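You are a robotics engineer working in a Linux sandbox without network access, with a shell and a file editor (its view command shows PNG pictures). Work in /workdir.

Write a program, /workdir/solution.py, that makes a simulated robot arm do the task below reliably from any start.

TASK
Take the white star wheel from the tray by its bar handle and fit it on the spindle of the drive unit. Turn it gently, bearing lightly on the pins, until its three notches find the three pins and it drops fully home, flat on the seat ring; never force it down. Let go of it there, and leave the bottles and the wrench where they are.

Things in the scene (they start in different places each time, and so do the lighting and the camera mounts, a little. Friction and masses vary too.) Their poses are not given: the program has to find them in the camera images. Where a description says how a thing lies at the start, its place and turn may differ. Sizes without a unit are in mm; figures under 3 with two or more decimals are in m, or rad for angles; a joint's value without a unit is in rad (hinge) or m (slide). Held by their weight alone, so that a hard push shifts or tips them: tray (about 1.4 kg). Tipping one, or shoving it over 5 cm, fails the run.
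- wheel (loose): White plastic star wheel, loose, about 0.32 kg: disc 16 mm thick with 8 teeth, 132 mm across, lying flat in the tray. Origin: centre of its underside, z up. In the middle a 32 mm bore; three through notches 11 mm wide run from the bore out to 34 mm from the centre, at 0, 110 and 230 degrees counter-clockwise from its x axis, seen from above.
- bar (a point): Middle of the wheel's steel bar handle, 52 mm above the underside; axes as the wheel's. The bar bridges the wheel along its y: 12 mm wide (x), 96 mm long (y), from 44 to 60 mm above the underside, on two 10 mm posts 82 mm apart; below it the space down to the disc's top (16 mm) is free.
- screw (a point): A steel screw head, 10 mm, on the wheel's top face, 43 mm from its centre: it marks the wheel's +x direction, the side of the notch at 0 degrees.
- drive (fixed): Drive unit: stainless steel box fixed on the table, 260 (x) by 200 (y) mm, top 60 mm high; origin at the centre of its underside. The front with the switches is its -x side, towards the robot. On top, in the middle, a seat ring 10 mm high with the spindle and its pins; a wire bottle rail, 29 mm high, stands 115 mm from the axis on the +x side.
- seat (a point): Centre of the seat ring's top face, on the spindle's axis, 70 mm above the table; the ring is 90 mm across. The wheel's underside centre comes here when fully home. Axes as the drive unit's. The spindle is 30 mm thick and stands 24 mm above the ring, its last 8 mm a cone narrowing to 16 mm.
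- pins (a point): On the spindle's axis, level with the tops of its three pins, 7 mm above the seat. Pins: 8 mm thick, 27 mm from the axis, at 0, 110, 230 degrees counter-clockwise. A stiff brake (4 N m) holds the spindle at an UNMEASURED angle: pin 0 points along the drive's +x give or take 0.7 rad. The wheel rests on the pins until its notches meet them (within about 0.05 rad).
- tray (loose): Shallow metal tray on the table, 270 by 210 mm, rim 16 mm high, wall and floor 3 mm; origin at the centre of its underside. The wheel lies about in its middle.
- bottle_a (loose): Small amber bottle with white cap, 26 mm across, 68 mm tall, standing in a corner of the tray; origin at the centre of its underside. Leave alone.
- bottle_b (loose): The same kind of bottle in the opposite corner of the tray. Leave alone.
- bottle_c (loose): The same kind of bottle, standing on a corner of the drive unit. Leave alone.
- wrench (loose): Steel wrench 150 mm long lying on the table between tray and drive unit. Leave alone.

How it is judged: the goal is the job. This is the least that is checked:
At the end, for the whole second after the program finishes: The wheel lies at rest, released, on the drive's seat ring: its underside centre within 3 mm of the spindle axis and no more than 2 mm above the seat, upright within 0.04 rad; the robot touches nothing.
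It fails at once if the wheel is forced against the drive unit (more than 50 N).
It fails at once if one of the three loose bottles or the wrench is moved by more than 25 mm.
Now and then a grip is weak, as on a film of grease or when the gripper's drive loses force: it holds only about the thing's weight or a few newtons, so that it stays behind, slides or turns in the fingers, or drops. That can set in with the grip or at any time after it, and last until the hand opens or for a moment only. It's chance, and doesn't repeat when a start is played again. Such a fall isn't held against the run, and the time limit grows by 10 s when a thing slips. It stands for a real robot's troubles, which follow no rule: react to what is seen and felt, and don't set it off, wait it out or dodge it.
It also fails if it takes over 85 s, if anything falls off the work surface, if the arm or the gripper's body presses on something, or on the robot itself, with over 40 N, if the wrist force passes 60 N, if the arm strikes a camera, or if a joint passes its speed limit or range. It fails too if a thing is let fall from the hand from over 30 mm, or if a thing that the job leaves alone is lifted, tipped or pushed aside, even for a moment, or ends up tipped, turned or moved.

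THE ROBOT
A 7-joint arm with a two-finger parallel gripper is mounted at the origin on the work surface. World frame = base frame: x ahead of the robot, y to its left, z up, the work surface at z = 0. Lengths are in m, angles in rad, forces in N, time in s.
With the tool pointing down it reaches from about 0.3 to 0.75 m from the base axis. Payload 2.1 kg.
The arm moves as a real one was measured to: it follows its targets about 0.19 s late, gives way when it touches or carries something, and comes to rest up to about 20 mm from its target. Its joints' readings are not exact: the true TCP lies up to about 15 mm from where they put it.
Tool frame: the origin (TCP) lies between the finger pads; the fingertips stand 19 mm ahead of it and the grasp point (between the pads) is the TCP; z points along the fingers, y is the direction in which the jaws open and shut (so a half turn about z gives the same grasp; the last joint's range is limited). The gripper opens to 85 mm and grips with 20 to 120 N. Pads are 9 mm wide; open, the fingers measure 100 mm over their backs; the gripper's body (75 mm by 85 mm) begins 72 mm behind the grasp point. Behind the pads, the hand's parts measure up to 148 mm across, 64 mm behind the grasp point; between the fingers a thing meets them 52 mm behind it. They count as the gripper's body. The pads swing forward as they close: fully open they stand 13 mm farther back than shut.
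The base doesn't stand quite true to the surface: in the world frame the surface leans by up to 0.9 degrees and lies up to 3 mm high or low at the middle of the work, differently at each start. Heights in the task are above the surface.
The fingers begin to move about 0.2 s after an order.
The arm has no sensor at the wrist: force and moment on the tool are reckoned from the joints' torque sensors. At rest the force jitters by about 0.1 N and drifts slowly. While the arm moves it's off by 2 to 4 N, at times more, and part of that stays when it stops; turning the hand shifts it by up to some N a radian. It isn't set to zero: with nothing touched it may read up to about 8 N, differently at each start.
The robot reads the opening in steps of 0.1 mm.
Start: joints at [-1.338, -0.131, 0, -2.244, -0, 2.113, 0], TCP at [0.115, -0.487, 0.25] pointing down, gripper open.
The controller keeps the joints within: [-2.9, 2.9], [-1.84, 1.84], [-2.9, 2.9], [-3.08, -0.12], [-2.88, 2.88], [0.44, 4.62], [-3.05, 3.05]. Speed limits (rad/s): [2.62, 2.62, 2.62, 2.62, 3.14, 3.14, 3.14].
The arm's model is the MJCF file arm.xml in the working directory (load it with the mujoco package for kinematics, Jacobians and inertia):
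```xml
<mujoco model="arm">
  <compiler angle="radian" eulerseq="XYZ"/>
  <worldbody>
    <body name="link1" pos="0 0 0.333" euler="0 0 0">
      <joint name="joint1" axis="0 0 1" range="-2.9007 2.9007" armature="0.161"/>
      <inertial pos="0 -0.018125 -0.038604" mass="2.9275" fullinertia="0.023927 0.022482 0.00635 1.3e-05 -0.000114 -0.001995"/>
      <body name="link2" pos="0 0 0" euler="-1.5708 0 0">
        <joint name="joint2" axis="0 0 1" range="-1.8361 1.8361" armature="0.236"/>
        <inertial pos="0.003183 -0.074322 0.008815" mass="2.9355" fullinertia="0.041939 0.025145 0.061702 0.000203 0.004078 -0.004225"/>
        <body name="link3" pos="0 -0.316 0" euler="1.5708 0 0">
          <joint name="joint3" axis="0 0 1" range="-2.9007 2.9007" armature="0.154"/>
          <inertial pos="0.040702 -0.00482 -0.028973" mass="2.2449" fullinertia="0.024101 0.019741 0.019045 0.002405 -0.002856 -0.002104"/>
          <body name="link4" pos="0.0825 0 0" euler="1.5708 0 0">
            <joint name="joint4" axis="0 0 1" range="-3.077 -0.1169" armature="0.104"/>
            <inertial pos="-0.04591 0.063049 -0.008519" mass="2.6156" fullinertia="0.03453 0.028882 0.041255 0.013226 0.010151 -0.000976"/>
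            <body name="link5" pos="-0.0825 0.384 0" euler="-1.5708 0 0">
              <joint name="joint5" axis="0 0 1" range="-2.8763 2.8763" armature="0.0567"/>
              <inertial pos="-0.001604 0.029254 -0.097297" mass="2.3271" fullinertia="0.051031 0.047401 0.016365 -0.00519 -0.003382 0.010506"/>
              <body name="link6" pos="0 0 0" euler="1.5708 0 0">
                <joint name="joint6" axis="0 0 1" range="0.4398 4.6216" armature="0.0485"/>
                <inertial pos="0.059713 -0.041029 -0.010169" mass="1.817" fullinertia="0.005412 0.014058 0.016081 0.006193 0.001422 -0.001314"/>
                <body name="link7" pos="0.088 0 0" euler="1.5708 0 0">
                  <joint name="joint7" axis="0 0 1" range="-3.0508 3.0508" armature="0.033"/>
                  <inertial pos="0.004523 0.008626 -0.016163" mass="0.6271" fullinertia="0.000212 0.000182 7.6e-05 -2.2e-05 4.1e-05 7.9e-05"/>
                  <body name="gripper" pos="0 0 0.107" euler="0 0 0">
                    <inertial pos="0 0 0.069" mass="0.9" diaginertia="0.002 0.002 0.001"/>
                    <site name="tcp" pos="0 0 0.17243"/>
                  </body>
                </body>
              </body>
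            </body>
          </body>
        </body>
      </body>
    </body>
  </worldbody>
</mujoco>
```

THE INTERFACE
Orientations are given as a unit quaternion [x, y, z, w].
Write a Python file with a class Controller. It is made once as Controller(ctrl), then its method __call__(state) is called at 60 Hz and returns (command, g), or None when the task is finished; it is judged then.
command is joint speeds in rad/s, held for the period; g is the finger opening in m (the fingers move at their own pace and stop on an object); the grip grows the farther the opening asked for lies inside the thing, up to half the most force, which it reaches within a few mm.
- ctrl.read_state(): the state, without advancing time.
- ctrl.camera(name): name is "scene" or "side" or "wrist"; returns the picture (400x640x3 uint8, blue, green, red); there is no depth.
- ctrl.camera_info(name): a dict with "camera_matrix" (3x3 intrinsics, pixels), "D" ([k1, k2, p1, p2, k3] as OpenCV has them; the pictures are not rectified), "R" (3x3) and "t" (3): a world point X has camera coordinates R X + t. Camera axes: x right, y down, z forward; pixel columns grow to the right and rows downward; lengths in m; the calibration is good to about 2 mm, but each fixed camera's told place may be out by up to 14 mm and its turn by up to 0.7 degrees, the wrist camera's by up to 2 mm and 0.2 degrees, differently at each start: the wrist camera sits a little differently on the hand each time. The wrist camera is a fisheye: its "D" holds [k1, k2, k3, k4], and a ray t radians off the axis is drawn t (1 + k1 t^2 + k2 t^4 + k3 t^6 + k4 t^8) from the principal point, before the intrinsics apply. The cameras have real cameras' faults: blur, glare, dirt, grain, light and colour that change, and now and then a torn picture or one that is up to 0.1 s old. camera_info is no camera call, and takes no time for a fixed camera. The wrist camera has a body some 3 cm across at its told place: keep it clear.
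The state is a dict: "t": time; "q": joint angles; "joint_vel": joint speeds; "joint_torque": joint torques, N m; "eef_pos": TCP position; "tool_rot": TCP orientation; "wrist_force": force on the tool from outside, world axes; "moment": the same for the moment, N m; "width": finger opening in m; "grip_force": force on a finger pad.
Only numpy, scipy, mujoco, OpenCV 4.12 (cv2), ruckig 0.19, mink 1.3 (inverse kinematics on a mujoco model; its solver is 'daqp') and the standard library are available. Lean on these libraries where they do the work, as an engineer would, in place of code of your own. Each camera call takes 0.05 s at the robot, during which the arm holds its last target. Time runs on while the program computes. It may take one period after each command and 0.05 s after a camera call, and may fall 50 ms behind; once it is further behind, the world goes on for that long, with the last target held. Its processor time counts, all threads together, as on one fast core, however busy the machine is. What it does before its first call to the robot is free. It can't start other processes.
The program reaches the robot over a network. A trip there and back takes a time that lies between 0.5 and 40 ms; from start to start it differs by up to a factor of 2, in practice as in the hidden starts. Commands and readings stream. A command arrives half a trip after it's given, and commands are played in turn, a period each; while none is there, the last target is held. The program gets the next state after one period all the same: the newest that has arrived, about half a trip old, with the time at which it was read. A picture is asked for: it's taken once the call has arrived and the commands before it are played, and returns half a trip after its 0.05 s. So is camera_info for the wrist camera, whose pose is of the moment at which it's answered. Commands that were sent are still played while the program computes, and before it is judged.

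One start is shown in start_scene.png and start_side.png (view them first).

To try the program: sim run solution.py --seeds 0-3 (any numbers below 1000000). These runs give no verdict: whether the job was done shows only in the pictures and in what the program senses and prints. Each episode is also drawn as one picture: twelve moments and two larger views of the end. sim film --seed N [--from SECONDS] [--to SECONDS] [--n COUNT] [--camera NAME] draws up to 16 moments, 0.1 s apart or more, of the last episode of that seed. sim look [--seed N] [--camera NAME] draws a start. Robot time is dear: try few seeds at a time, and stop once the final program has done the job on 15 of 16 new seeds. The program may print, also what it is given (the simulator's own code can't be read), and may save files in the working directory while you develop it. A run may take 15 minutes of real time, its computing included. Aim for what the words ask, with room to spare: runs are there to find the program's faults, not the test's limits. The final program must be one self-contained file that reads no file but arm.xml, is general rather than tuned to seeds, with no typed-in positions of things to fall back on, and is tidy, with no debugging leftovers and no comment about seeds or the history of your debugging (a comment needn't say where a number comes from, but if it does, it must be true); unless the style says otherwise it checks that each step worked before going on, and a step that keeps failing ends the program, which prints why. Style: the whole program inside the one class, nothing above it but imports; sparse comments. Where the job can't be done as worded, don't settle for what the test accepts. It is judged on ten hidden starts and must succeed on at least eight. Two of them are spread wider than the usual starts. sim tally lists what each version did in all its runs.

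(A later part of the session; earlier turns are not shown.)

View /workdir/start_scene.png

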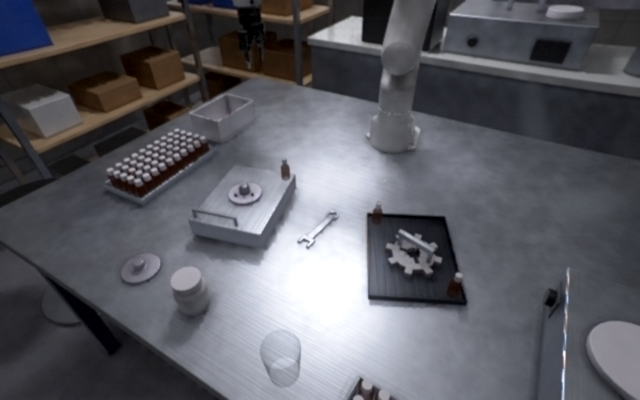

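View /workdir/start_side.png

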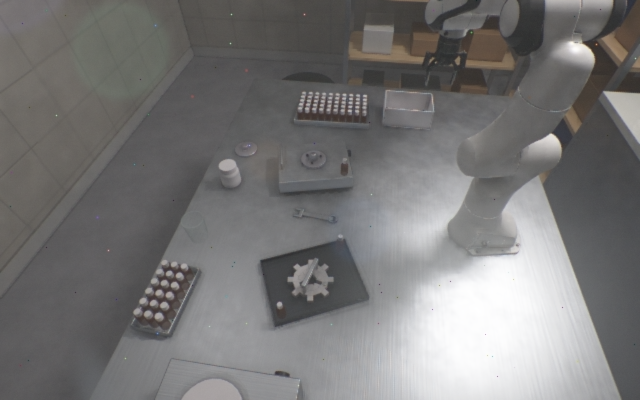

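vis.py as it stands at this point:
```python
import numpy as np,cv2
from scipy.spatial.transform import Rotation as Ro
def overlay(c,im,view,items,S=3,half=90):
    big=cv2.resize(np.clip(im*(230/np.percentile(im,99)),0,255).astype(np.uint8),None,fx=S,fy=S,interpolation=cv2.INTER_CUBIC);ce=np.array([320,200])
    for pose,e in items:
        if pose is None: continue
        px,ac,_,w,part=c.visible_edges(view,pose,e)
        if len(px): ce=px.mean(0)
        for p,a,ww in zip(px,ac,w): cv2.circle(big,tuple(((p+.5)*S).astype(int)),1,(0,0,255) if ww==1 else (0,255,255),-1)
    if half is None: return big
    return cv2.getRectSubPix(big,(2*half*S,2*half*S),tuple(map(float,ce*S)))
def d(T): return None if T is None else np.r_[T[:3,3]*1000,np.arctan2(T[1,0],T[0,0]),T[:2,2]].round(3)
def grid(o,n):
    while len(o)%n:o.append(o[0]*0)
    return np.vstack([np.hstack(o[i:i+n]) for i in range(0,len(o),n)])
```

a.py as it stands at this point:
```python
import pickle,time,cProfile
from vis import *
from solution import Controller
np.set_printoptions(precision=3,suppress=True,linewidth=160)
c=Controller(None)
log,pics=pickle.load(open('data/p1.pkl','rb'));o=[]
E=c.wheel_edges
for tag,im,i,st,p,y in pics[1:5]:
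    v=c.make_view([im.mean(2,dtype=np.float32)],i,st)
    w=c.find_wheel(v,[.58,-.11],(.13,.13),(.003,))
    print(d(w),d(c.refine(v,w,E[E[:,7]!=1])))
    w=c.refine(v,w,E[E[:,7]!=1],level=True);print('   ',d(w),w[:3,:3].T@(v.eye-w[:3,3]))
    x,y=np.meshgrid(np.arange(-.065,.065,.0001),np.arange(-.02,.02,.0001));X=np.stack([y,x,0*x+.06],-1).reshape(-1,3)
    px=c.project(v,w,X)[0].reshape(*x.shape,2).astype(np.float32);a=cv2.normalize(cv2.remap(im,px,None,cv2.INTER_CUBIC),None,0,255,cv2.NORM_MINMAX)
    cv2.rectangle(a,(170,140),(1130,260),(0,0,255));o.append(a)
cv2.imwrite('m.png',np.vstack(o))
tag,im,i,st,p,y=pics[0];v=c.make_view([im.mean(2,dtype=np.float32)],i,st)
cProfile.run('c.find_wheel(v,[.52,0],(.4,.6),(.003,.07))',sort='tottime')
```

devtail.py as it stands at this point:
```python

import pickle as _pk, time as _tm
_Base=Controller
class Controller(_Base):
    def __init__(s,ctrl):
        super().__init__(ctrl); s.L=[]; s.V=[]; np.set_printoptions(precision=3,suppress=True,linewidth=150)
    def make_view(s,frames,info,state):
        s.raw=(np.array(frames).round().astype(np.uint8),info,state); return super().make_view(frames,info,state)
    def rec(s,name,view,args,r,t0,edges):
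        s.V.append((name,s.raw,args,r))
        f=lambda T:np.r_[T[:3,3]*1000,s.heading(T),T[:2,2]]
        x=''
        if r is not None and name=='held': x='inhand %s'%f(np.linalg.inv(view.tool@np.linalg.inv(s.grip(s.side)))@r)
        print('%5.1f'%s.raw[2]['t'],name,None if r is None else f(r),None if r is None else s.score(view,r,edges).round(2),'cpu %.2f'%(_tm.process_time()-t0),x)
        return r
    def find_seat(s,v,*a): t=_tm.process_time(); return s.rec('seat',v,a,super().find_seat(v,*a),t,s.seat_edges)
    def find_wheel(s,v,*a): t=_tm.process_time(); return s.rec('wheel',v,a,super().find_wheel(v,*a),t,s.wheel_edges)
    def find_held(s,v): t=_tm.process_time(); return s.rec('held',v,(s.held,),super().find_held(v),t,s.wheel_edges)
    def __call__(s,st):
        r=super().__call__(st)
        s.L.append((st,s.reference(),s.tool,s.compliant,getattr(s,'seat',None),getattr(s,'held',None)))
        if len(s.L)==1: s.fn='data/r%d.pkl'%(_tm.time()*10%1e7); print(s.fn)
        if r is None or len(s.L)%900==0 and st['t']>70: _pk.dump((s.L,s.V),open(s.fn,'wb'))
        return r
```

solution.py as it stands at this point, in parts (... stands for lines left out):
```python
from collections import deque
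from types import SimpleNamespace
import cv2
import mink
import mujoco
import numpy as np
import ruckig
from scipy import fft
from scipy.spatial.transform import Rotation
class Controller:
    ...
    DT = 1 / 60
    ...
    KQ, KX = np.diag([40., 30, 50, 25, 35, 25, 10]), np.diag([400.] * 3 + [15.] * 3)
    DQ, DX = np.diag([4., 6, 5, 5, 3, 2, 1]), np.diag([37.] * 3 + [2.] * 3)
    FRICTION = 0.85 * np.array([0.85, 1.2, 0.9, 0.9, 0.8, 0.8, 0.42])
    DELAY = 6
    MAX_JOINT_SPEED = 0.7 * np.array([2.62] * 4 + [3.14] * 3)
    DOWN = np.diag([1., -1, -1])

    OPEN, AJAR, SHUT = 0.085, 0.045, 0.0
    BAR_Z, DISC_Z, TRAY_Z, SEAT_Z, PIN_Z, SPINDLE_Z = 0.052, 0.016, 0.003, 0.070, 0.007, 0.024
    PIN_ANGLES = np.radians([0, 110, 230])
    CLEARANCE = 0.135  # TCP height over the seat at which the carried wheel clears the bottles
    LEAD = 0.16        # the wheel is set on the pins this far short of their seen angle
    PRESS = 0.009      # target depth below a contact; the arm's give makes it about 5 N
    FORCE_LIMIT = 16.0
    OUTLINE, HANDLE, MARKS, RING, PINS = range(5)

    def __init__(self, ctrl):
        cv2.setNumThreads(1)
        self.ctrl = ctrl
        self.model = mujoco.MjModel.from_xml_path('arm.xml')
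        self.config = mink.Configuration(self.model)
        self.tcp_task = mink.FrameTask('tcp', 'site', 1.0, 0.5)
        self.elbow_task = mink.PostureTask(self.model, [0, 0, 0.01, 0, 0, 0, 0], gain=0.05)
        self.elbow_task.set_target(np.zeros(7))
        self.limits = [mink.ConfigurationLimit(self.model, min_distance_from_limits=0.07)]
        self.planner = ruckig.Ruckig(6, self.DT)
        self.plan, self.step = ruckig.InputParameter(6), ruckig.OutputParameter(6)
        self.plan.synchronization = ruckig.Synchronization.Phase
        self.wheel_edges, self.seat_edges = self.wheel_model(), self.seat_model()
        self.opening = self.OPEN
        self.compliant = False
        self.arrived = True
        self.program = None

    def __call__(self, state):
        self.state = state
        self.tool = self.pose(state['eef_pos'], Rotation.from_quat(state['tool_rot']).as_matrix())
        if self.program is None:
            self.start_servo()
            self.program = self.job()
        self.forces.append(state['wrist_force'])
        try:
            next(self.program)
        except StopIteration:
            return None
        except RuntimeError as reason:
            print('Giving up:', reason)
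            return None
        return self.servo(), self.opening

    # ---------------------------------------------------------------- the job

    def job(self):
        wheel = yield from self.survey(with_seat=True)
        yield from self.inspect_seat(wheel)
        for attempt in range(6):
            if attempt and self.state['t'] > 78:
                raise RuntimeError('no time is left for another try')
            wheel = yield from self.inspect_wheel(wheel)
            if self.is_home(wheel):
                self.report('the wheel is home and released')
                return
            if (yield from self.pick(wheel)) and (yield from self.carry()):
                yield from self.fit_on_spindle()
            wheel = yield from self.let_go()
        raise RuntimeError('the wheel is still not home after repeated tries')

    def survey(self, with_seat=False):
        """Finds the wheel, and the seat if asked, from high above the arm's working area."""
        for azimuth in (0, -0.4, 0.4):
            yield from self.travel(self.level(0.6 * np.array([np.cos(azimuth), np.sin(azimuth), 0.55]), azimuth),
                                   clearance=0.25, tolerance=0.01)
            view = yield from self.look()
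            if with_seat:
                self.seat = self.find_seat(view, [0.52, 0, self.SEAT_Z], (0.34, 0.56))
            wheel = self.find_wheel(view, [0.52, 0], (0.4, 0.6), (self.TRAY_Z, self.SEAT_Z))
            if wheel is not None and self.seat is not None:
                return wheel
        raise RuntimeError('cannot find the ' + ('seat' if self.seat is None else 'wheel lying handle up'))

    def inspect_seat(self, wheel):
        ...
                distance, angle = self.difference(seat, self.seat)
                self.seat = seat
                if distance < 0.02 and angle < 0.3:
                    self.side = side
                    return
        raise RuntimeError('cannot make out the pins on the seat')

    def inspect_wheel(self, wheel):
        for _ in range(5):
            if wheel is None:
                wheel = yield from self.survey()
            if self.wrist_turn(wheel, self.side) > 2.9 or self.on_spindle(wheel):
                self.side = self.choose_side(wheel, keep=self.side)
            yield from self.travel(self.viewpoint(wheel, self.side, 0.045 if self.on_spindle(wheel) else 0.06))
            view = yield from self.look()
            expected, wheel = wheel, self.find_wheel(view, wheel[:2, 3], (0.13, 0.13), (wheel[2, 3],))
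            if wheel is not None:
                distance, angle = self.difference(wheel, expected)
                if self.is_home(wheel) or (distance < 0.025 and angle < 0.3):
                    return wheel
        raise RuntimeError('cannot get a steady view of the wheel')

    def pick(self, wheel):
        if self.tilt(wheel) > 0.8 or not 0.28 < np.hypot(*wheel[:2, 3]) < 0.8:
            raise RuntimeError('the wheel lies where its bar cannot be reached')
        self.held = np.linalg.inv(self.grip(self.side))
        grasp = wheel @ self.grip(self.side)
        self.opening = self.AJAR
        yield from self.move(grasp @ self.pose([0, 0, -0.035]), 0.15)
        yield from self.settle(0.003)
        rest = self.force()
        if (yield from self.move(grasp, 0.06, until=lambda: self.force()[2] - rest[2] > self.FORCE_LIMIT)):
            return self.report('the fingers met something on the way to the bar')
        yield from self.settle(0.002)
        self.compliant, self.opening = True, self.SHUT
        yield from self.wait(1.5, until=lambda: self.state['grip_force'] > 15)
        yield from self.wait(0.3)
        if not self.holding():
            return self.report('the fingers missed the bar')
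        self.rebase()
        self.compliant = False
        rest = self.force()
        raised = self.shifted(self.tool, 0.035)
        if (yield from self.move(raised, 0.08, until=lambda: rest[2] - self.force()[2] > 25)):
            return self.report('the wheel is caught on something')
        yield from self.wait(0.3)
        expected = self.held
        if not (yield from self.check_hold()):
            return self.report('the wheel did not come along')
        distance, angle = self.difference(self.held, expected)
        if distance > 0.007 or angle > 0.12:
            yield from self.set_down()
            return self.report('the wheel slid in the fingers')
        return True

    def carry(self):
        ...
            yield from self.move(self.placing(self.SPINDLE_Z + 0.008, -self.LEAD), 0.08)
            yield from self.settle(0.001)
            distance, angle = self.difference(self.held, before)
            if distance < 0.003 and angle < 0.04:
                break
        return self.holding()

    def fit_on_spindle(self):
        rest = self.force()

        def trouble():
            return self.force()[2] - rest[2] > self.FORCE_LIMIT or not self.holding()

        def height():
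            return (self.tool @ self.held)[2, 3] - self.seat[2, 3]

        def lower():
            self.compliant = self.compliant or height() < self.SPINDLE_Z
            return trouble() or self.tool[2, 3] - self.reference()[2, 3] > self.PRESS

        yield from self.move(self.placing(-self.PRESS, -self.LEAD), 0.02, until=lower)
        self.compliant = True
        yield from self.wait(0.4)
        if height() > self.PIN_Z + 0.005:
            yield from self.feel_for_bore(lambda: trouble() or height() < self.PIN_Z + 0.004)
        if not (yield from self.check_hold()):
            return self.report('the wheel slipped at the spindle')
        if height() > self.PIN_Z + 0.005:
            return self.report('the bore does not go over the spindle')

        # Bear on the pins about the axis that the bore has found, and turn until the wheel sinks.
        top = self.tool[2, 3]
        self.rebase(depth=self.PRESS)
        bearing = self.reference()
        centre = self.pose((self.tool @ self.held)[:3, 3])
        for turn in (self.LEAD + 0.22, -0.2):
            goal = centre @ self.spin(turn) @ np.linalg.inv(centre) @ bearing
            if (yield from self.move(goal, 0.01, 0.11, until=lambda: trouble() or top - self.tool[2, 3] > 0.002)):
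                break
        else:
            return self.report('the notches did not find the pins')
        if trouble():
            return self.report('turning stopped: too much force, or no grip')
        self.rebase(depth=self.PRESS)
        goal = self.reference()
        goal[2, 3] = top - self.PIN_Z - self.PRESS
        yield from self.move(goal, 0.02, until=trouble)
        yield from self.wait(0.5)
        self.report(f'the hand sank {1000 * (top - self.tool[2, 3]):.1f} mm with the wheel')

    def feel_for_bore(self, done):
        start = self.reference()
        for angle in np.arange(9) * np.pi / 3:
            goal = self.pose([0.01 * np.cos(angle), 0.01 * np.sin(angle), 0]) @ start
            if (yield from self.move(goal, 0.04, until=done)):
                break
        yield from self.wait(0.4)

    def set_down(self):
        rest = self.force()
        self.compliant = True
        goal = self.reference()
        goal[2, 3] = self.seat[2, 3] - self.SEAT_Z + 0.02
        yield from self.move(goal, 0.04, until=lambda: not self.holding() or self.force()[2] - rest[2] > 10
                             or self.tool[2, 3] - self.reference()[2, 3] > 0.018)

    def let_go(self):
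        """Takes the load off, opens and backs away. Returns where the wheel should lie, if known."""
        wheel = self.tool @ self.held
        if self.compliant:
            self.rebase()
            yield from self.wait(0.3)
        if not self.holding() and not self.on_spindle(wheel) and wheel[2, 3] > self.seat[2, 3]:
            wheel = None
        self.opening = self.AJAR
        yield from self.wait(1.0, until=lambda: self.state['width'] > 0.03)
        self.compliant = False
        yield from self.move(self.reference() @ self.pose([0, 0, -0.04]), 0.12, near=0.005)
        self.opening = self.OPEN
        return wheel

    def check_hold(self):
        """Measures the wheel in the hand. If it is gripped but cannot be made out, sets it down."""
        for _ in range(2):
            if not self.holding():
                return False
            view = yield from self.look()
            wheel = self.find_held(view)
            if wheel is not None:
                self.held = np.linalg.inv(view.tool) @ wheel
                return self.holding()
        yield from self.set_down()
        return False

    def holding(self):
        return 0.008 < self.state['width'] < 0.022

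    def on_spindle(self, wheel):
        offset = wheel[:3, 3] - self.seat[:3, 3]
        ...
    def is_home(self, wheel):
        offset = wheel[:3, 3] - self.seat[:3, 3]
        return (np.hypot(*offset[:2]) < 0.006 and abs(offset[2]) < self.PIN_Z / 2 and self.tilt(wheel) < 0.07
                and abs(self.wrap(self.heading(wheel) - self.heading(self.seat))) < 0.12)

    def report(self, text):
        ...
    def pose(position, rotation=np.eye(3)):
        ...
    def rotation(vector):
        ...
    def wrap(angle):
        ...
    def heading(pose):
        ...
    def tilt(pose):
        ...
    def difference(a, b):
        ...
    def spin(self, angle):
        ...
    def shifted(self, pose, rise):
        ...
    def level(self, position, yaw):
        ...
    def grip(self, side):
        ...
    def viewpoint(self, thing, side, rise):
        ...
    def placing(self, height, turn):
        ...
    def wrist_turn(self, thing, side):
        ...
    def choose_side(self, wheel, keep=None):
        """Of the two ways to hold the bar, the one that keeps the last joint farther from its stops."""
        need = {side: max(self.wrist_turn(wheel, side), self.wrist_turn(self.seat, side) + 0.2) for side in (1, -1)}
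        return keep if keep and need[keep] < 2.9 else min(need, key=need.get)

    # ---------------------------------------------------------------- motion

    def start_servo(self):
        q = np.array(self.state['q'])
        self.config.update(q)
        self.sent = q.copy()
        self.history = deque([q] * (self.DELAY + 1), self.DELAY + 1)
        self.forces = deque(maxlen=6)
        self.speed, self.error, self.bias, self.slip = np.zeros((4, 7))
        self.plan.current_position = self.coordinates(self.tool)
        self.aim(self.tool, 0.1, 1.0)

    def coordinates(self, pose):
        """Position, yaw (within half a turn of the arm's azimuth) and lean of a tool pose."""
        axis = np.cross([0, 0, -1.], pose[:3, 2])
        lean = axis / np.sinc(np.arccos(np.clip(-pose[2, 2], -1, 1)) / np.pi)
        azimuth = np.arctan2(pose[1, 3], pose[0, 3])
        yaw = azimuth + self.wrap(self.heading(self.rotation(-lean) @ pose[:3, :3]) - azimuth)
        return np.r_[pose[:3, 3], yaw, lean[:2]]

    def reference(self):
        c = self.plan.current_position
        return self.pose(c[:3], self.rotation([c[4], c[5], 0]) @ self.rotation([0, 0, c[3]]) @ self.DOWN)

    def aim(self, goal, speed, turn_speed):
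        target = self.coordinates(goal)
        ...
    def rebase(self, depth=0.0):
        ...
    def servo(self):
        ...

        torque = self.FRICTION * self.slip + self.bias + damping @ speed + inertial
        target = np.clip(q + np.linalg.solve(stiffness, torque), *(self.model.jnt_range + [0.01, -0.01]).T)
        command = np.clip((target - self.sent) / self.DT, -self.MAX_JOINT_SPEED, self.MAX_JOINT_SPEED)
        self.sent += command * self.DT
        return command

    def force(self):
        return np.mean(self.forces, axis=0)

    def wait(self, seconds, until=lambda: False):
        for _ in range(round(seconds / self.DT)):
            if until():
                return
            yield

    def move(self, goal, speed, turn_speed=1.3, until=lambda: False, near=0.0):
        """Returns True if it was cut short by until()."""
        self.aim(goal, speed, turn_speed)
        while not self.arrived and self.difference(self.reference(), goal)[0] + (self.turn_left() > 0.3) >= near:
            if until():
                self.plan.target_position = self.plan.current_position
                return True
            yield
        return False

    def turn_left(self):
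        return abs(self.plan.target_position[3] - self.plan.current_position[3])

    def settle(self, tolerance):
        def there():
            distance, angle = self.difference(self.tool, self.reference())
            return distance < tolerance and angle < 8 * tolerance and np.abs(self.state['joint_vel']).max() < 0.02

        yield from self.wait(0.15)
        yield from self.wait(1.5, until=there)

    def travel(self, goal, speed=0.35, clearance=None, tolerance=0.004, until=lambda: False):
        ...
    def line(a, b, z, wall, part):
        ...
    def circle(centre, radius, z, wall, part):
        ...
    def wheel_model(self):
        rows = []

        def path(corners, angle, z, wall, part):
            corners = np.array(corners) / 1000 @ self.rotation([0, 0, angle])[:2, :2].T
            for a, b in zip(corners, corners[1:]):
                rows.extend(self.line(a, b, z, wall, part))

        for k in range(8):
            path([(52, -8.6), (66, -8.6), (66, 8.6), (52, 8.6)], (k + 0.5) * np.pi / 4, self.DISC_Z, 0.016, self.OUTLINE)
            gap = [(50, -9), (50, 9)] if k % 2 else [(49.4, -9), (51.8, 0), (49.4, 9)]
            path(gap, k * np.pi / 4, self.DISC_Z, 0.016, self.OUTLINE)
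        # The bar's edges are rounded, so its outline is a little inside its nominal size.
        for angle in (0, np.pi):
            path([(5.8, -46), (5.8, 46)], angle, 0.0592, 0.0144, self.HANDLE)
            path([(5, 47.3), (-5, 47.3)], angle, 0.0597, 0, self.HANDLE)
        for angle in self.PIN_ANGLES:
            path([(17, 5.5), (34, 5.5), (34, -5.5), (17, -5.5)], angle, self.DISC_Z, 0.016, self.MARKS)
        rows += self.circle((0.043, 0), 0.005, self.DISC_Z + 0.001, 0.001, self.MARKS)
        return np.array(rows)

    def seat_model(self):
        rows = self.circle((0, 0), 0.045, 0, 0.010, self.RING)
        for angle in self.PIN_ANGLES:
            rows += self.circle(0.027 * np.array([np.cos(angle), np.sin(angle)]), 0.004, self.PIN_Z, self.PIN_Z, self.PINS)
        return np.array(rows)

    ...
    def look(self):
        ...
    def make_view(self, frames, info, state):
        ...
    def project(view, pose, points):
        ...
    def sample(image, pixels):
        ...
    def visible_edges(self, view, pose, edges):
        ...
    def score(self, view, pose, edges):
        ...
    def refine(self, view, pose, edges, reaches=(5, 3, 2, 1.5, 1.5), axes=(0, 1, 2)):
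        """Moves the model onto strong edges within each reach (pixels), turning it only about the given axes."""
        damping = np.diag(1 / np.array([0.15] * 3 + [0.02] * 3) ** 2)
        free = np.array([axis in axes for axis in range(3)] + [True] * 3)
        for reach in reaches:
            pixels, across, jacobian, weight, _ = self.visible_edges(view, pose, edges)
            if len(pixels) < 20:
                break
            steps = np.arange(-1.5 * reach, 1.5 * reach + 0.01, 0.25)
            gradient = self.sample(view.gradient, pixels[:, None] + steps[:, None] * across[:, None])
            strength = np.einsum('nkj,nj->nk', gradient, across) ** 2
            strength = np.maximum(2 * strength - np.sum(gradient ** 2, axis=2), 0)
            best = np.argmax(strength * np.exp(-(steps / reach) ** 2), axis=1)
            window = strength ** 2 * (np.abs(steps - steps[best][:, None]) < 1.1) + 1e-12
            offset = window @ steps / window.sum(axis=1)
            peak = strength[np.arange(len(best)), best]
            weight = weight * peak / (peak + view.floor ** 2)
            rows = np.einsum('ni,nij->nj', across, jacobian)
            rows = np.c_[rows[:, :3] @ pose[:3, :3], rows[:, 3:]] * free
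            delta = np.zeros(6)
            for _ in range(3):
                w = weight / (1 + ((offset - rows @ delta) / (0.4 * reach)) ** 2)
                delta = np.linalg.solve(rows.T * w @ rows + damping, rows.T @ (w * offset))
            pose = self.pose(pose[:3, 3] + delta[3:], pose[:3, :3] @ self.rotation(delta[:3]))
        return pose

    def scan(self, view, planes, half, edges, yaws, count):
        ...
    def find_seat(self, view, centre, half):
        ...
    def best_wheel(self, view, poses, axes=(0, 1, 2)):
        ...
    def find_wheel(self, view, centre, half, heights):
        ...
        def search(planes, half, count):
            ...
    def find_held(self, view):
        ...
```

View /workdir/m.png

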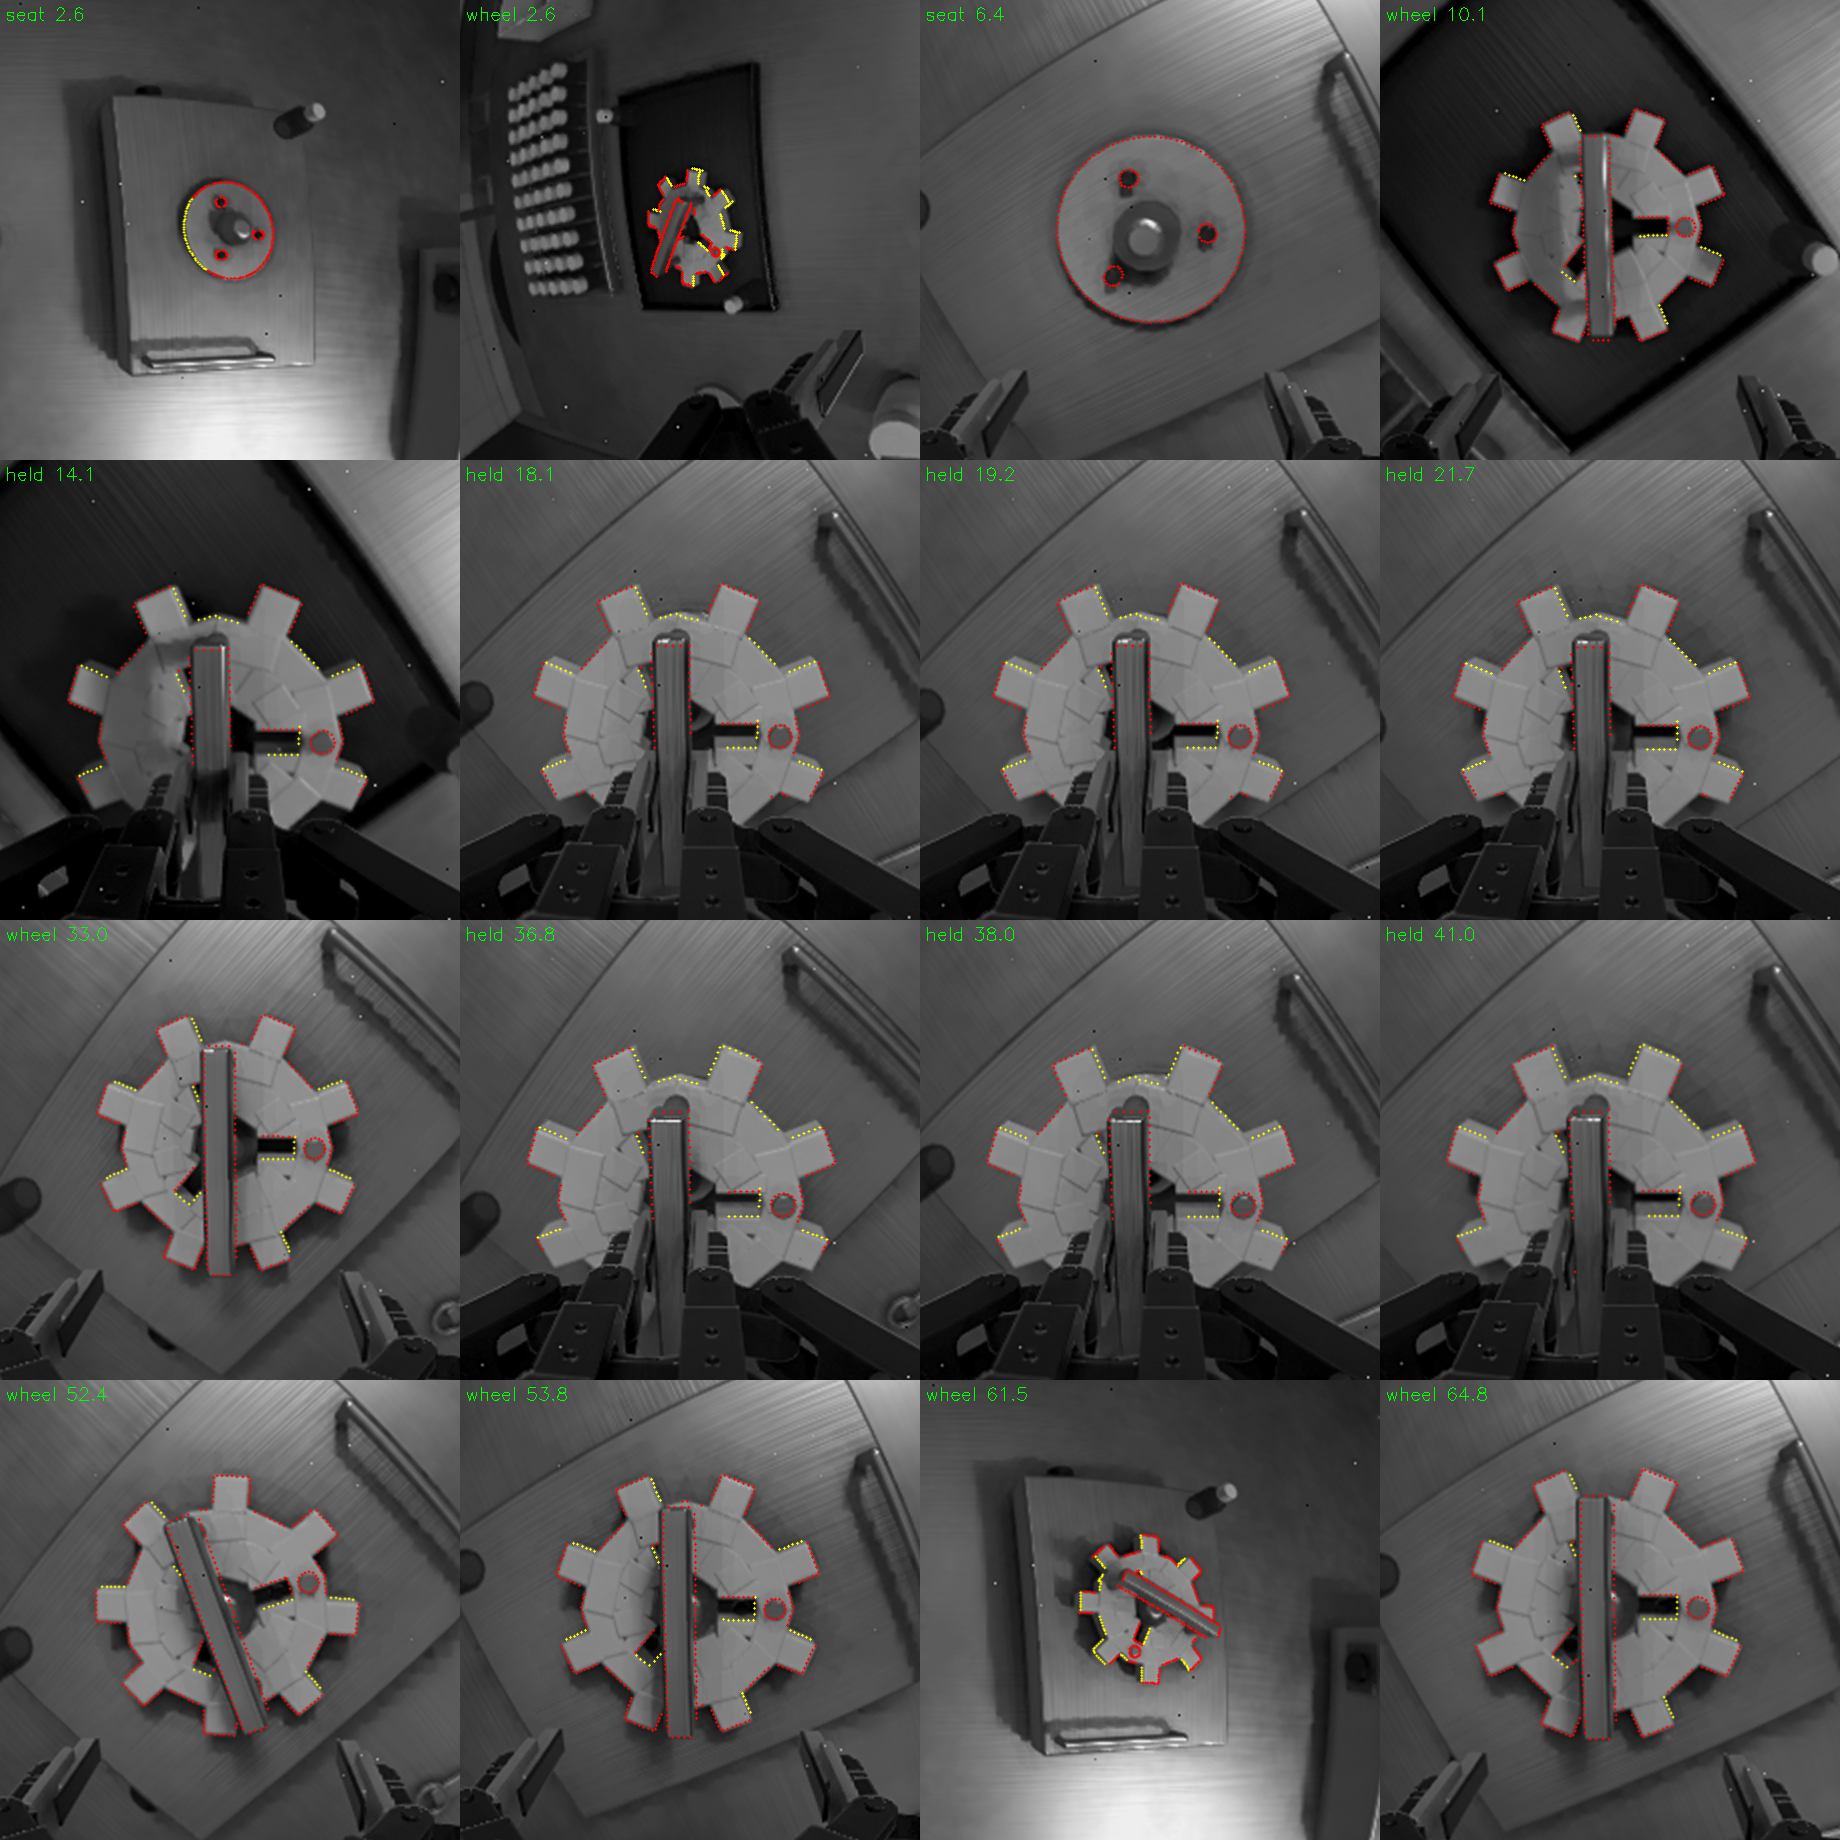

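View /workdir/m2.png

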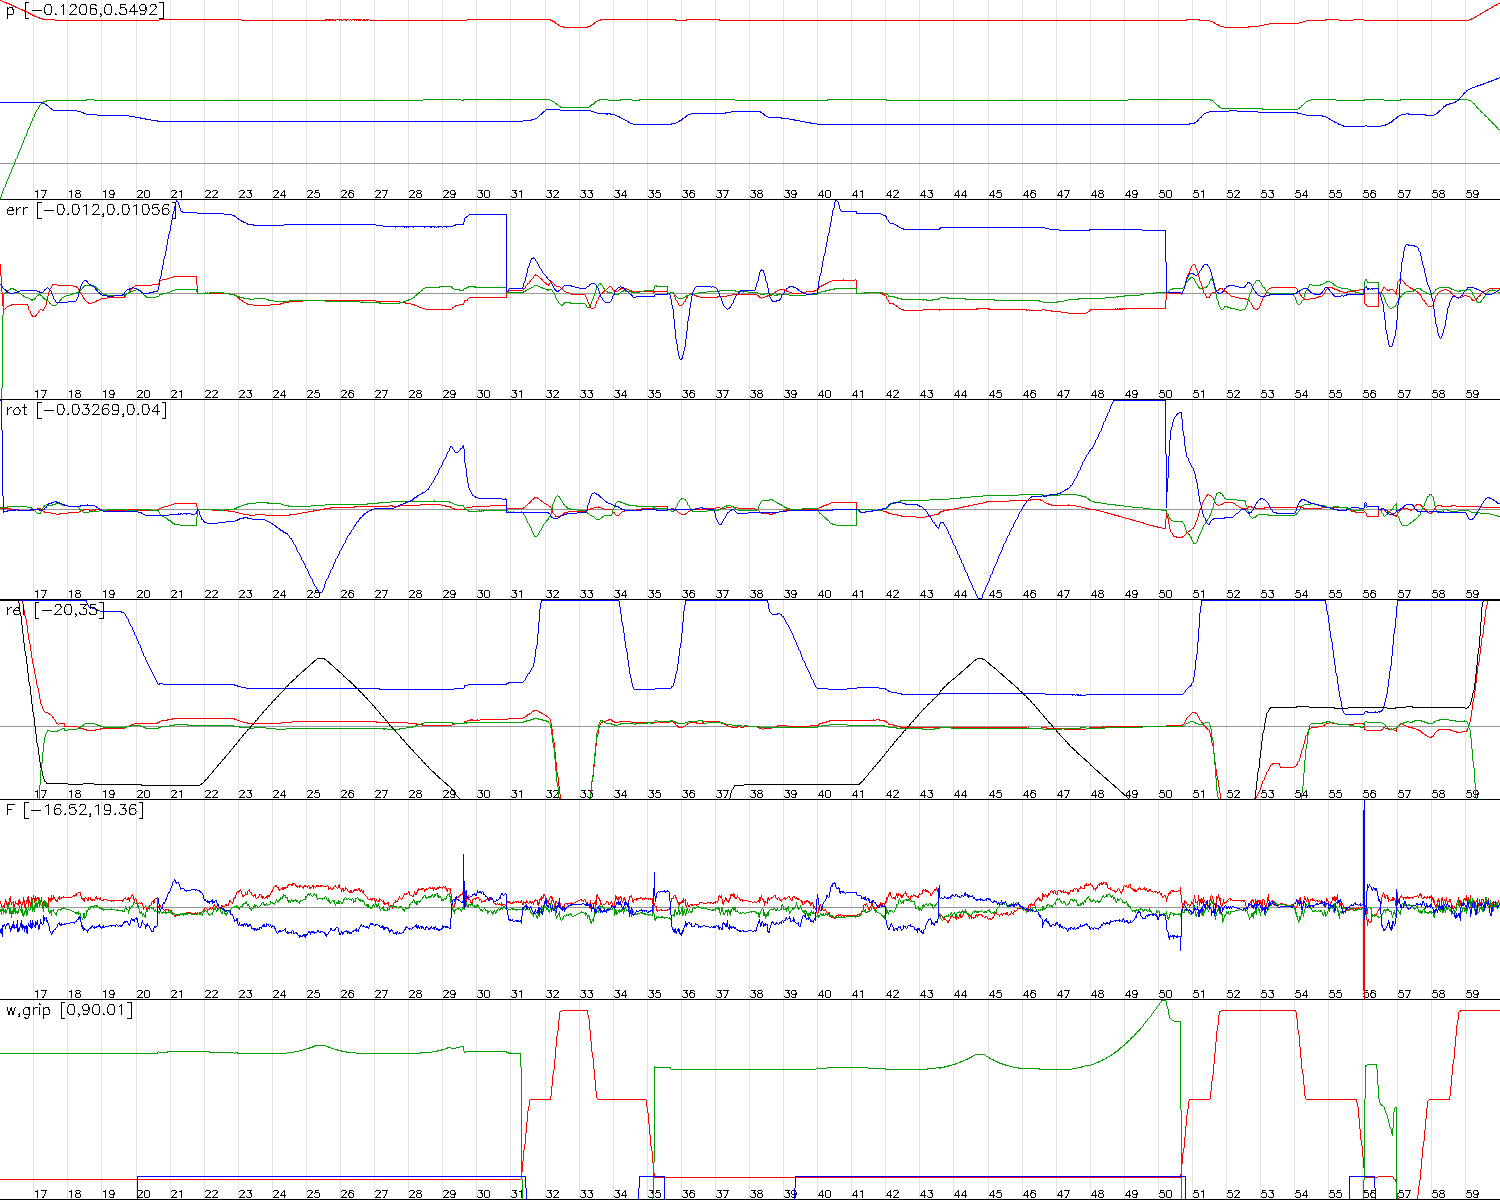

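```bash
cd /workdir; sed -i "s/s.fn='data\/r%d.pkl'%(_tm.time()\*10%1e7)/s.fn='data\/r%d.pkl'%(_tm.time()*1e4%1e9)/" devtail.py; cat > a.py <<'E'
import pickle,glob
from vis import *
from solution import Controller
np.set_printoptions(precision=2,suppress=True,linewidth=160)
c=Controller(None);E0=c.wheel_edges
r=np.hypot(E0[:,0],E0[:,1]);rad=(E0[:,0]*E0[:,3]+E0[:,1]*E0[:,4])/r
G={'tip':(E0[:,7]==0)&(r>.06)&(rad>.8),'flank':(E0[:,7]==0)&(rad<.5),'root':(E0[:,7]==0)&(r<.055)&(rad>.8),'notch':(E0[:,7]==2)&(E0[:,6]>.01)&(abs(rad)<.5),'nend':(E0[:,7]==2)&(E0[:,6]>.01)&(abs(rad)>.5),'screw':(E0[:,7]==2)&(E0[:,6]<.01),'bar':(E0[:,7]==1)&(E0[:,6]>0),'bend':(E0[:,7]==1)&(E0[:,6]==0)}
print(list(G))
for f in sorted(glob.glob('data/r*.pkl')):
    L,V=pickle.load(open(f,'rb'));seat=L[-1][4];n=0
    for name,(fr,i,st),a,w in V[2:]:
        if name!='wheel':continue
        n+=1
        if n>3: break
        v=c.make_view(fr.astype(np.float32),i,st);out=[]
        for k,m in G.items():
            px,ac,J,wt,_=c.visible_edges(v,w,E0[m]);s=np.arange(-2.5,2.6,.1)
            g=np.einsum('nkj,nj->nk',c.sample(v.gradient,px[:,None]+s[:,None]*ac[:,None]),ac)
            out.append(np.median(s[abs(g).argmax(1)][wt==1])/np.linalg.norm(J[:,0,3:5],axis=1).mean()*1000)
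        print(f,'%.1f'%((w[2,3]-seat[2,3])*1e3),np.array(out))
E
python a.py 2>/dev/null
```

```text
['tip', 'flank', 'root', 'notch', 'nend', 'screw', 'bar', 'bend']
data/r2171954.pkl -62.7 [-0.11 -0.22  0.21  0.63  0.58  0.71 -0.63  0.26]
data/r2171954.pkl 2.2 [-0.1  -0.51  0.05  0.59  0.3   0.66  0.25  1.1 ]
data/r2173449.pkl -67.2 [-0.11 -0.11  0.11  0.76  0.81  1.84  0.09 -0.27]
data/r2173449.pkl 3.6 [-0.1  -0.3   0.2   0.49  0.49  0.4  -0.9   0.48]
data/r2173449.pkl 3.8 [-0.15 -0.3   0.1   0.48  0.44  0.65 -0.9   0.6 ]
data/r2173451.pkl -60.4 [-0.11 -0.23  0.22  0.78  0.78  0.43  0.33 -0.78]
data/r2173451.pkl 10.6 [-0.05 -0.51  0.    0.84  0.2   1.08  0.17 -0.24]
data/r2173451.pkl 3.9 [ 0.   -0.62  0.1   0.5  -0.56  0.74  0.04 -0.87]
data/r2173452.pkl -57.4 [ 0.   -0.42  0.05  0.    0.72  1.12 -0.17 -0.25]
data/r2173452.pkl 3.3 [-0.1  -0.61  0.05  0.59 -0.35  0.78 -0.25 -0.2 ]
data/r2174297.pkl -60.6 [ 0.   -0.21  0.1   0.51 -0.1   0.76 -0.09  0.39]
data/r2174297.pkl 2.9 [-0.2  -0.61  0.1   0.29 -0.29  1.27 -0.04 -0.6 ]
```

```bash
cd /workdir; python - <<'E'
s=open('solution.py').read()
def rep(a,b):
    global s
    assert s.count(a)==1,(s.count(a),a)
    s=s.replace(a,b)
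def block(a,b,new):
    global s
    i=s.index(a);j=s.index(b,i);s=s[:i]+new+s[j:]
rep("""    PRESS = 0.009      # target depth below a contact; the arm's give makes it about 5 N
    FORCE_LIMIT = 16.0
""","""    BEARING, FORCE_LIMIT = 6.0, 18.0
""")
rep("OPEN, AJAR, SHUT = 0.085, 0.045, 0.0","OPEN, AJAR = 0.085, 0.04")
rep("""        self.compliant = False
        self.arrived = True
        self.program = None
""","""        self.compliant = False  # in contact: position errors are not integrated
        self.push = None        # downward force asked of the arm while it bears on the spindle
        self.program = self.seat = self.held = self.side = None
""")
block("    def job(self):","    def survey(",'''    def job(self):
        wheel = yield from self.survey(with_seat=True)
        yield from self.inspect_seat(wheel)
        wheel = yield from self.inspect_wheel(wheel)
        for _ in range(5):
            if (yield from self.pick(wheel)):
                wheel = None
                if (yield from self.carry()):
                    yield from self.fit_on_spindle()
                if self.on_spindle(self.wheel_in_hand()):
                    wheel = self.seat
            yield from self.let_go()
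            wheel = yield from self.inspect_wheel(wheel)
            if self.is_home(wheel):
                self.report('the wheel is home and released')
                return
        raise RuntimeError('the wheel is still not home after five tries')

''')
block("    def inspect_wheel(","    def pick(",'''    def inspect_wheel(self, wheel):
        """Measures the wheel from just above where it is expected, or searches for it first."""
        for _ in range(5):
            if wheel is None:
                wheel = yield from self.survey()
            self.side = self.choose_side(wheel, keep=self.side)
            yield from self.travel(self.viewpoint(wheel, self.side, 0.04 if self.on_spindle(wheel) else 0.06))
            view = yield from self.look()
            expected, wheel = wheel, self.find_wheel(view, wheel[:2, 3], (0.14, 0.14), (wheel[2, 3],))
            if wheel is not None:
                distance, angle = self.difference(wheel, expected)
                if distance < 0.03 and angle < 0.3:
                    return wheel
        raise RuntimeError('cannot get a steady view of the wheel')

''')
block("        self.compliant, self.opening = True, self.SHUT","        yield from self.wait(0.3)\n        expected",'''        self.compliant = True
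        while self.opening > 0:
            self.opening = max(self.opening - 0.05 * self.DT, 0)
            yield
        yield from self.wait(0.4)
        if not self.holding() or self.state['width'] > 0.02:
            return self.report('the fingers missed the bar')
        self.rebase()
        self.compliant = False
        rest = self.force()
        if (yield from self.move(self.shifted(self.tool, 0.035), 0.08, until=lambda: rest[2] - self.force()[2] > 25)):
            yield from self.set_down()
            return self.report('the wheel is caught on something')
''')
block("    def fit_on_spindle(","    def check_hold(",'''    def fit_on_spindle(self):
        rest = self.force()[2]

        def height():
            return self.wheel_in_hand()[2, 3] - self.seat[2, 3]

        def landed():
            self.compliant = self.compliant or height() < self.SPINDLE_Z
            return self.trouble(rest) or self.tool[2, 3] - self.reference()[2, 3] > 0.008

        def over_spindle():
            return height() < self.PIN_Z + 0.0065

        yield from self.move(self.placing(-0.008, -self.LEAD), 0.02, until=landed)
        self.compliant = True
        yield from self.wait(0.3)
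        if not (yield from self.check_hold()):
            return self.report('the wheel slipped at the spindle')
        self.rebase()
        self.push, self.unloaded = 4.0, rest
        yield from self.wait(0.5)
        if not over_spindle():
            yield from self.feel_for_bore(lambda: self.trouble(rest) or over_spindle())
            if not over_spindle():
                return self.report('the bore does not go over the spindle')
            self.rebase()
        yield from self.turn_home(rest)

    def feel_for_bore(self, done):
        start = self.reference()
        for angle in np.arange(8) * np.pi / 3:
            goal = self.pose([0.012 * np.cos(angle), 0.012 * np.sin(angle), 0]) @ start
            if (yield from self.move(goal, 0.04, until=done)):
                break
        yield from self.wait(1.0)

    def turn_home(self, rest):
        """Turns the wheel on the pins, pausing whenever it starts to sink and reversing if it binds."""
        top, start, moment = self.tool[2, 3], self.reference(), self.moment()
        axis = self.pose(self.wheel_in_hand()[:3, 3])

        def sunk():
            return top - self.tool[2, 3] > self.PIN_Z - 0.002

        for turn, direction in ((self.LEAD + 0.2, 1), (-0.12, -1), (self.LEAD + 0.1, 1)):
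            goal = axis @ self.spin(turn) @ np.linalg.inv(axis) @ start

            def binds():
                return direction * (moment - self.moment()) > 0.45

            while not binds():
                level = self.tool[2, 3]
                if not (yield from self.move(goal, 0.01, 0.1, until=lambda: (
                        self.trouble(rest) or binds() or level - self.tool[2, 3] > 0.0012))):
                    break
                yield from self.wait(1.2, until=sunk)
                if self.trouble(rest):
                    return self.report('turning stopped: too much force, or no grip')
                if sunk():
                    yield from self.wait(0.5)
                    return self.report(f'the hand sank by {1000 * (top - self.tool[2, 3]):.1f} mm')
        return self.report('the notches did not find the pins')

    def set_down(self):
        rest = self.force()[2]
        self.rebase()
        self.compliant = True
        goal = self.reference()
        goal[2, 3] = self.seat[2, 3] - self.SEAT_Z + 0.02
        yield from self.move(goal, 0.03, until=lambda: (
            not self.holding() or self.force()[2] - rest > 8 or self.tool[2, 3] - self.reference()[2, 3] > 0.016))
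        yield from self.wait(0.3)

    def let_go(self):
        """Takes the load off, opens and backs away along the fingers."""
        self.rebase()
        self.compliant, self.push = True, None
        yield from self.wait(0.3)
        self.opening = self.AJAR
        yield from self.wait(1.5, until=lambda: self.state['width'] > 0.03)
        if self.state['width'] <= 0.03:
            raise RuntimeError('the fingers do not open')
        self.compliant = False
        yield from self.move(self.reference() @ self.pose([0, 0, -0.04]), 0.12, near=0.005)
        self.opening = self.OPEN

''')
rep("""        return 0.008 < self.state['width'] < 0.022
""","""        return self.state['width'] > 0.006

    def trouble(self, rest):
        return self.force()[2] - rest > self.FORCE_LIMIT or not self.holding()

    def wheel_in_hand(self):
        return self.tool @ self.held
""")
rep("self.heading(self.seat))) < 0.12","self.heading(self.seat))) < 0.1")
rep("self.forces.append(state['wrist_force'])","self.wrenches.append(np.r_[state['wrist_force'], state['moment']])")
rep("""        return np.mean(self.forces, axis=0)
""","""        return np.mean(self.wrenches, axis=0)[:3]

    def moment(self):
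        return np.mean(self.wrenches, axis=0)[5]
""")
block("    def start_servo(","    def reference(",'''    def start_servo(self):
        self.sent = np.array(self.state['q'])
        self.config.update(self.sent)
        self.wrenches = deque(maxlen=6)
        self.bias, self.drag = np.zeros((2, 7))
        self.plan.current_position = [0, 0, 0, self.heading(self.tool), 0, 0]
        self.rebase()

    def coordinates(self, pose):
        """Position, yaw and lean of a tool pose; the yaw is unwound to suit the last joint's range."""
        lean = np.cross([0, 0, -1.], pose[:3, 2]) / np.sinc(np.arccos(np.clip(-pose[2, 2], -1, 1)) / np.pi)
        azimuth, present = np.arctan2(pose[1, 3], pose[0, 3]), self.plan.current_position[3]
        yaw = present + self.wrap(self.heading(self.rotation(-lean) @ pose[:3, :3]) - present)
        if abs(yaw - azimuth) > (np.pi + 0.2 if self.compliant else np.pi):
            yaw = azimuth + self.wrap(yaw - azimuth)
        return np.r_[pose[:3, 3], yaw, lean[:2]]

''')
block("    def aim(","    def force(",'''    def reference_joints(self):
        self.tcp_task.set_target(mink.SE3.from_matrix(self.reference()))
        for _ in range(2):
            self.config.integrate_inplace(mink.solve_ik(self.config, [self.tcp_task, self.elbow_task], self.DT,
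                                                        'daqp', damping=1e-6, limits=self.limits), self.DT)
        return self.config.q

    def rebase(self):
        """Takes the place where the hand is as its target, which relaxes the arm's springs."""
        self.plan.current_position = self.plan.target_position = self.coordinates(self.tool)
        self.plan.current_velocity = self.plan.current_acceleration = [0.0] * 6
        self.history = deque([self.reference_joints()] * (self.DELAY + 1), self.DELAY + 1)
        self.speed, self.error = np.zeros(7), self.history[0] - self.state['q']

    def servo(self):
        """Joint speeds that make the soft, sticky arm follow the planned pose."""
        self.arrived = self.planner.update(self.plan, self.step) == ruckig.Result.Finished
        self.step.pass_to_input(self.plan)
        q = self.reference_joints()
        speed = (q - self.history[-1]) / self.DT
        self.history.append(q)
        error = self.history[0] - self.state['q']

        jacobian, inertial = np.zeros((6, 7)), np.zeros(7)
        mujoco.mj_jacBody(self.model, self.config.data, jacobian[:3], jacobian[3:], self.model.nbody - 1)
        mujoco.mj_makeM(self.model, self.config.data)
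        mujoco.mj_mulM(self.model, self.config.data, inertial, (speed - self.speed) / self.DT)
        stiffness = self.KQ + jacobian.T @ self.KX @ jacobian
        damping = self.DQ + jacobian.T @ self.DX @ jacobian
        torque = damping @ speed + inertial

        # drag is each joint's share of its friction that is fed forward, from -1 to 1.
        if self.push is None:
            self.drag += speed * self.DT / 0.001
        else:
            self.drag[6] += speed[6] * self.DT / 0.001
            self.push = np.clip(self.push + 3.0 * self.DT * (self.BEARING + self.unloaded - self.force()[2]), 0, 18)
            torque -= jacobian[2] * self.push
        if not self.compliant:
            stuck = np.abs(self.state['joint_vel']) < 0.004
            self.drag += 3.0 * self.DT * stuck * np.clip(error / 0.003, -1, 1)
            self.bias += 2.5 * (stiffness @ error * self.DT + damping @ (error - self.error))
            self.bias = np.clip(self.bias, -8 * self.FRICTION, 8 * self.FRICTION)
        self.drag = np.clip(self.drag, -1, 1)
        self.speed, self.error = speed, error

        torque += self.FRICTION * self.drag + self.bias
        target = np.clip(q + np.linalg.solve(stiffness, torque), *(self.model.jnt_range + [0.01, -0.01]).T)
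        command = np.clip((target - self.sent) / self.DT, -self.MAX_JOINT_SPEED, self.MAX_JOINT_SPEED)
        self.sent += command * self.DT
        return command

''')
block("    def move(","    def settle(",'''    def move(self, goal, speed, turn_speed=1.3, until=lambda: False, near=0.0):
        """Returns True if until() cut it short. With near, it hands over that far from the goal."""
        self.plan.target_position = target = self.coordinates(goal)
        self.plan.max_velocity = [speed] * 3 + [turn_speed, 0.6, 0.6]
        self.arrived = False
        while not self.arrived:
            left = target - self.plan.current_position
            if np.linalg.norm(left[:3]) < near and abs(left[3]) < 0.3:
                break
            if until():
                self.plan.target_position = self.plan.current_position
                return True
            yield
        return False

''')
rep("""        self.plan.synchronization = ruckig.Synchronization.Phase
""","""        self.plan.synchronization = ruckig.Synchronization.Phase
        self.plan.max_acceleration = [0.7] * 3 + [3.0, 1.5, 1.5]
        self.plan.max_jerk = [4.0] * 3 + [15.0, 8.0, 8.0]
""")
block("        for k in range(8):\n            path(","        # The bar's","""        # Sizes are as the camera draws them: the white disc blooms by about half a millimetre.
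        for k in range(8):
            path([(52.5, -8.3), (66.4, -8.3), (66.4, 8.3), (52.5, 8.3)], (k + 0.5) * np.pi / 4, *disc, self.OUTLINE)
            gap = [(50.5, -9), (50.5, 9)] if k % 2 else [(49.9, -9), (52.3, 0), (49.9, 9)]
            path(gap, k * np.pi / 4, *disc, self.OUTLINE)
""")
rep("        rows = []\n\n        def path","        rows, disc = [], (self.DISC_Z, self.DISC_Z)\n\n        def path")
rep("path([(17, 5.5), (34, 5.5), (34, -5.5), (17, -5.5)], angle, self.DISC_Z, 0.016, self.MARKS)","path([(17, 5.1), (33.7, 5.1), (33.7, -5.1), (17, -5.1)], angle, *disc, self.MARKS)")
rep("self.circle((0.043, 0), 0.005, self.DISC_Z + 0.001, 0.001,","self.circle((0.043, 0), 0.0055, self.DISC_Z + 0.002, 0.002,")
rep("self.circle((0, 0), 0.045, 0,","self.circle((0, 0), 0.0448, 0,")
open('solution.py','w').write(s)
E
cat > re_eval.py <<'E'
import pickle,glob,sys
from vis import *
from solution import Controller
np.set_printoptions(precision=2,suppress=True,linewidth=160)
c=Controller(None)
for f in sorted(glob.glob('data/r*.pkl')):
    L,V=pickle.load(open(f,'rb'));out=[]
    for name,(fr,i,st),a,w in V[2:14]:
        v=c.make_view(fr.astype(np.float32),i,st)
        if name=='seat': seat=c.find_seat(v,*a);continue
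        if name=='held': c.held=a[0];w=c.find_held(v)
        else: w=c.find_wheel(v,*a)
        out.append('%s%.1f(%.2f)'%(name[0],(w[2,3]-seat[2,3])*1e3,c.score(v,w,c.wheel_edges)@[.5,.25,.25,0,0]) if w is not None else 'None')
    print(f[5:-4],*out)
E
python re_eval.py
cat > a.py <<'E'
import numpy as np,ruckig
from solution import Controller
c=Controller(None);r=np.random.default_rng(0);bad=0
c.plan.current_position=[0]*6
for k in range(30000):
    cur=np.array(c.plan.current_position)
    c.plan.target_position=cur+r.normal(size=6)*[.1,.1,.1,1,.1,.1]*10.**r.choice([0,-1,-2,-3,-16],6)*(r.random()<.8)
    c.plan.max_velocity=[r.choice([.01,.02,.08,.35])]*3+[r.choice([.1,1.3]),.6,.6]
    try:
        for i in range(r.integers(1,150)):
            res=c.planner.update(c.plan,c.step);c.step.pass_to_input(c.plan)
            if res==ruckig.Result.Finished:break
    except Exception as e: bad+=1;err=e
print(bad,bad and (type(err).__mro__,str(err)[:200]))
E
python a.py
```

```text
r2171954 w-65.3(0.86) h-30.9(0.88) h50.4(0.83) h29.8(0.81) h7.7(0.83) w0.3(0.79)
r2173449 w-69.9(0.86) h-34.7(0.87) h48.5(0.71) h7.1(0.75) w1.2(0.78) h35.2(0.70) h52.6(0.69) h7.1(0.70) w1.4(0.79) h35.1(0.70)
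r2173451 w-63.1(0.80) h-28.2(0.79) h43.4(0.81) h29.3(0.86) h9.4(0.87) w8.1(0.85) h44.1(0.78) h52.0(0.78) h8.7(0.86) w1.3(0.80) w1.2(0.86)
r2173452 w-60.2(0.81) h-24.6(0.81) h49.4(0.76) h7.9(0.84) w0.5(0.83)
r2174297 w-63.1(0.83) h-28.6(0.85) h49.8(0.73) h7.5(0.80) w0.3(0.77)
0 0
```

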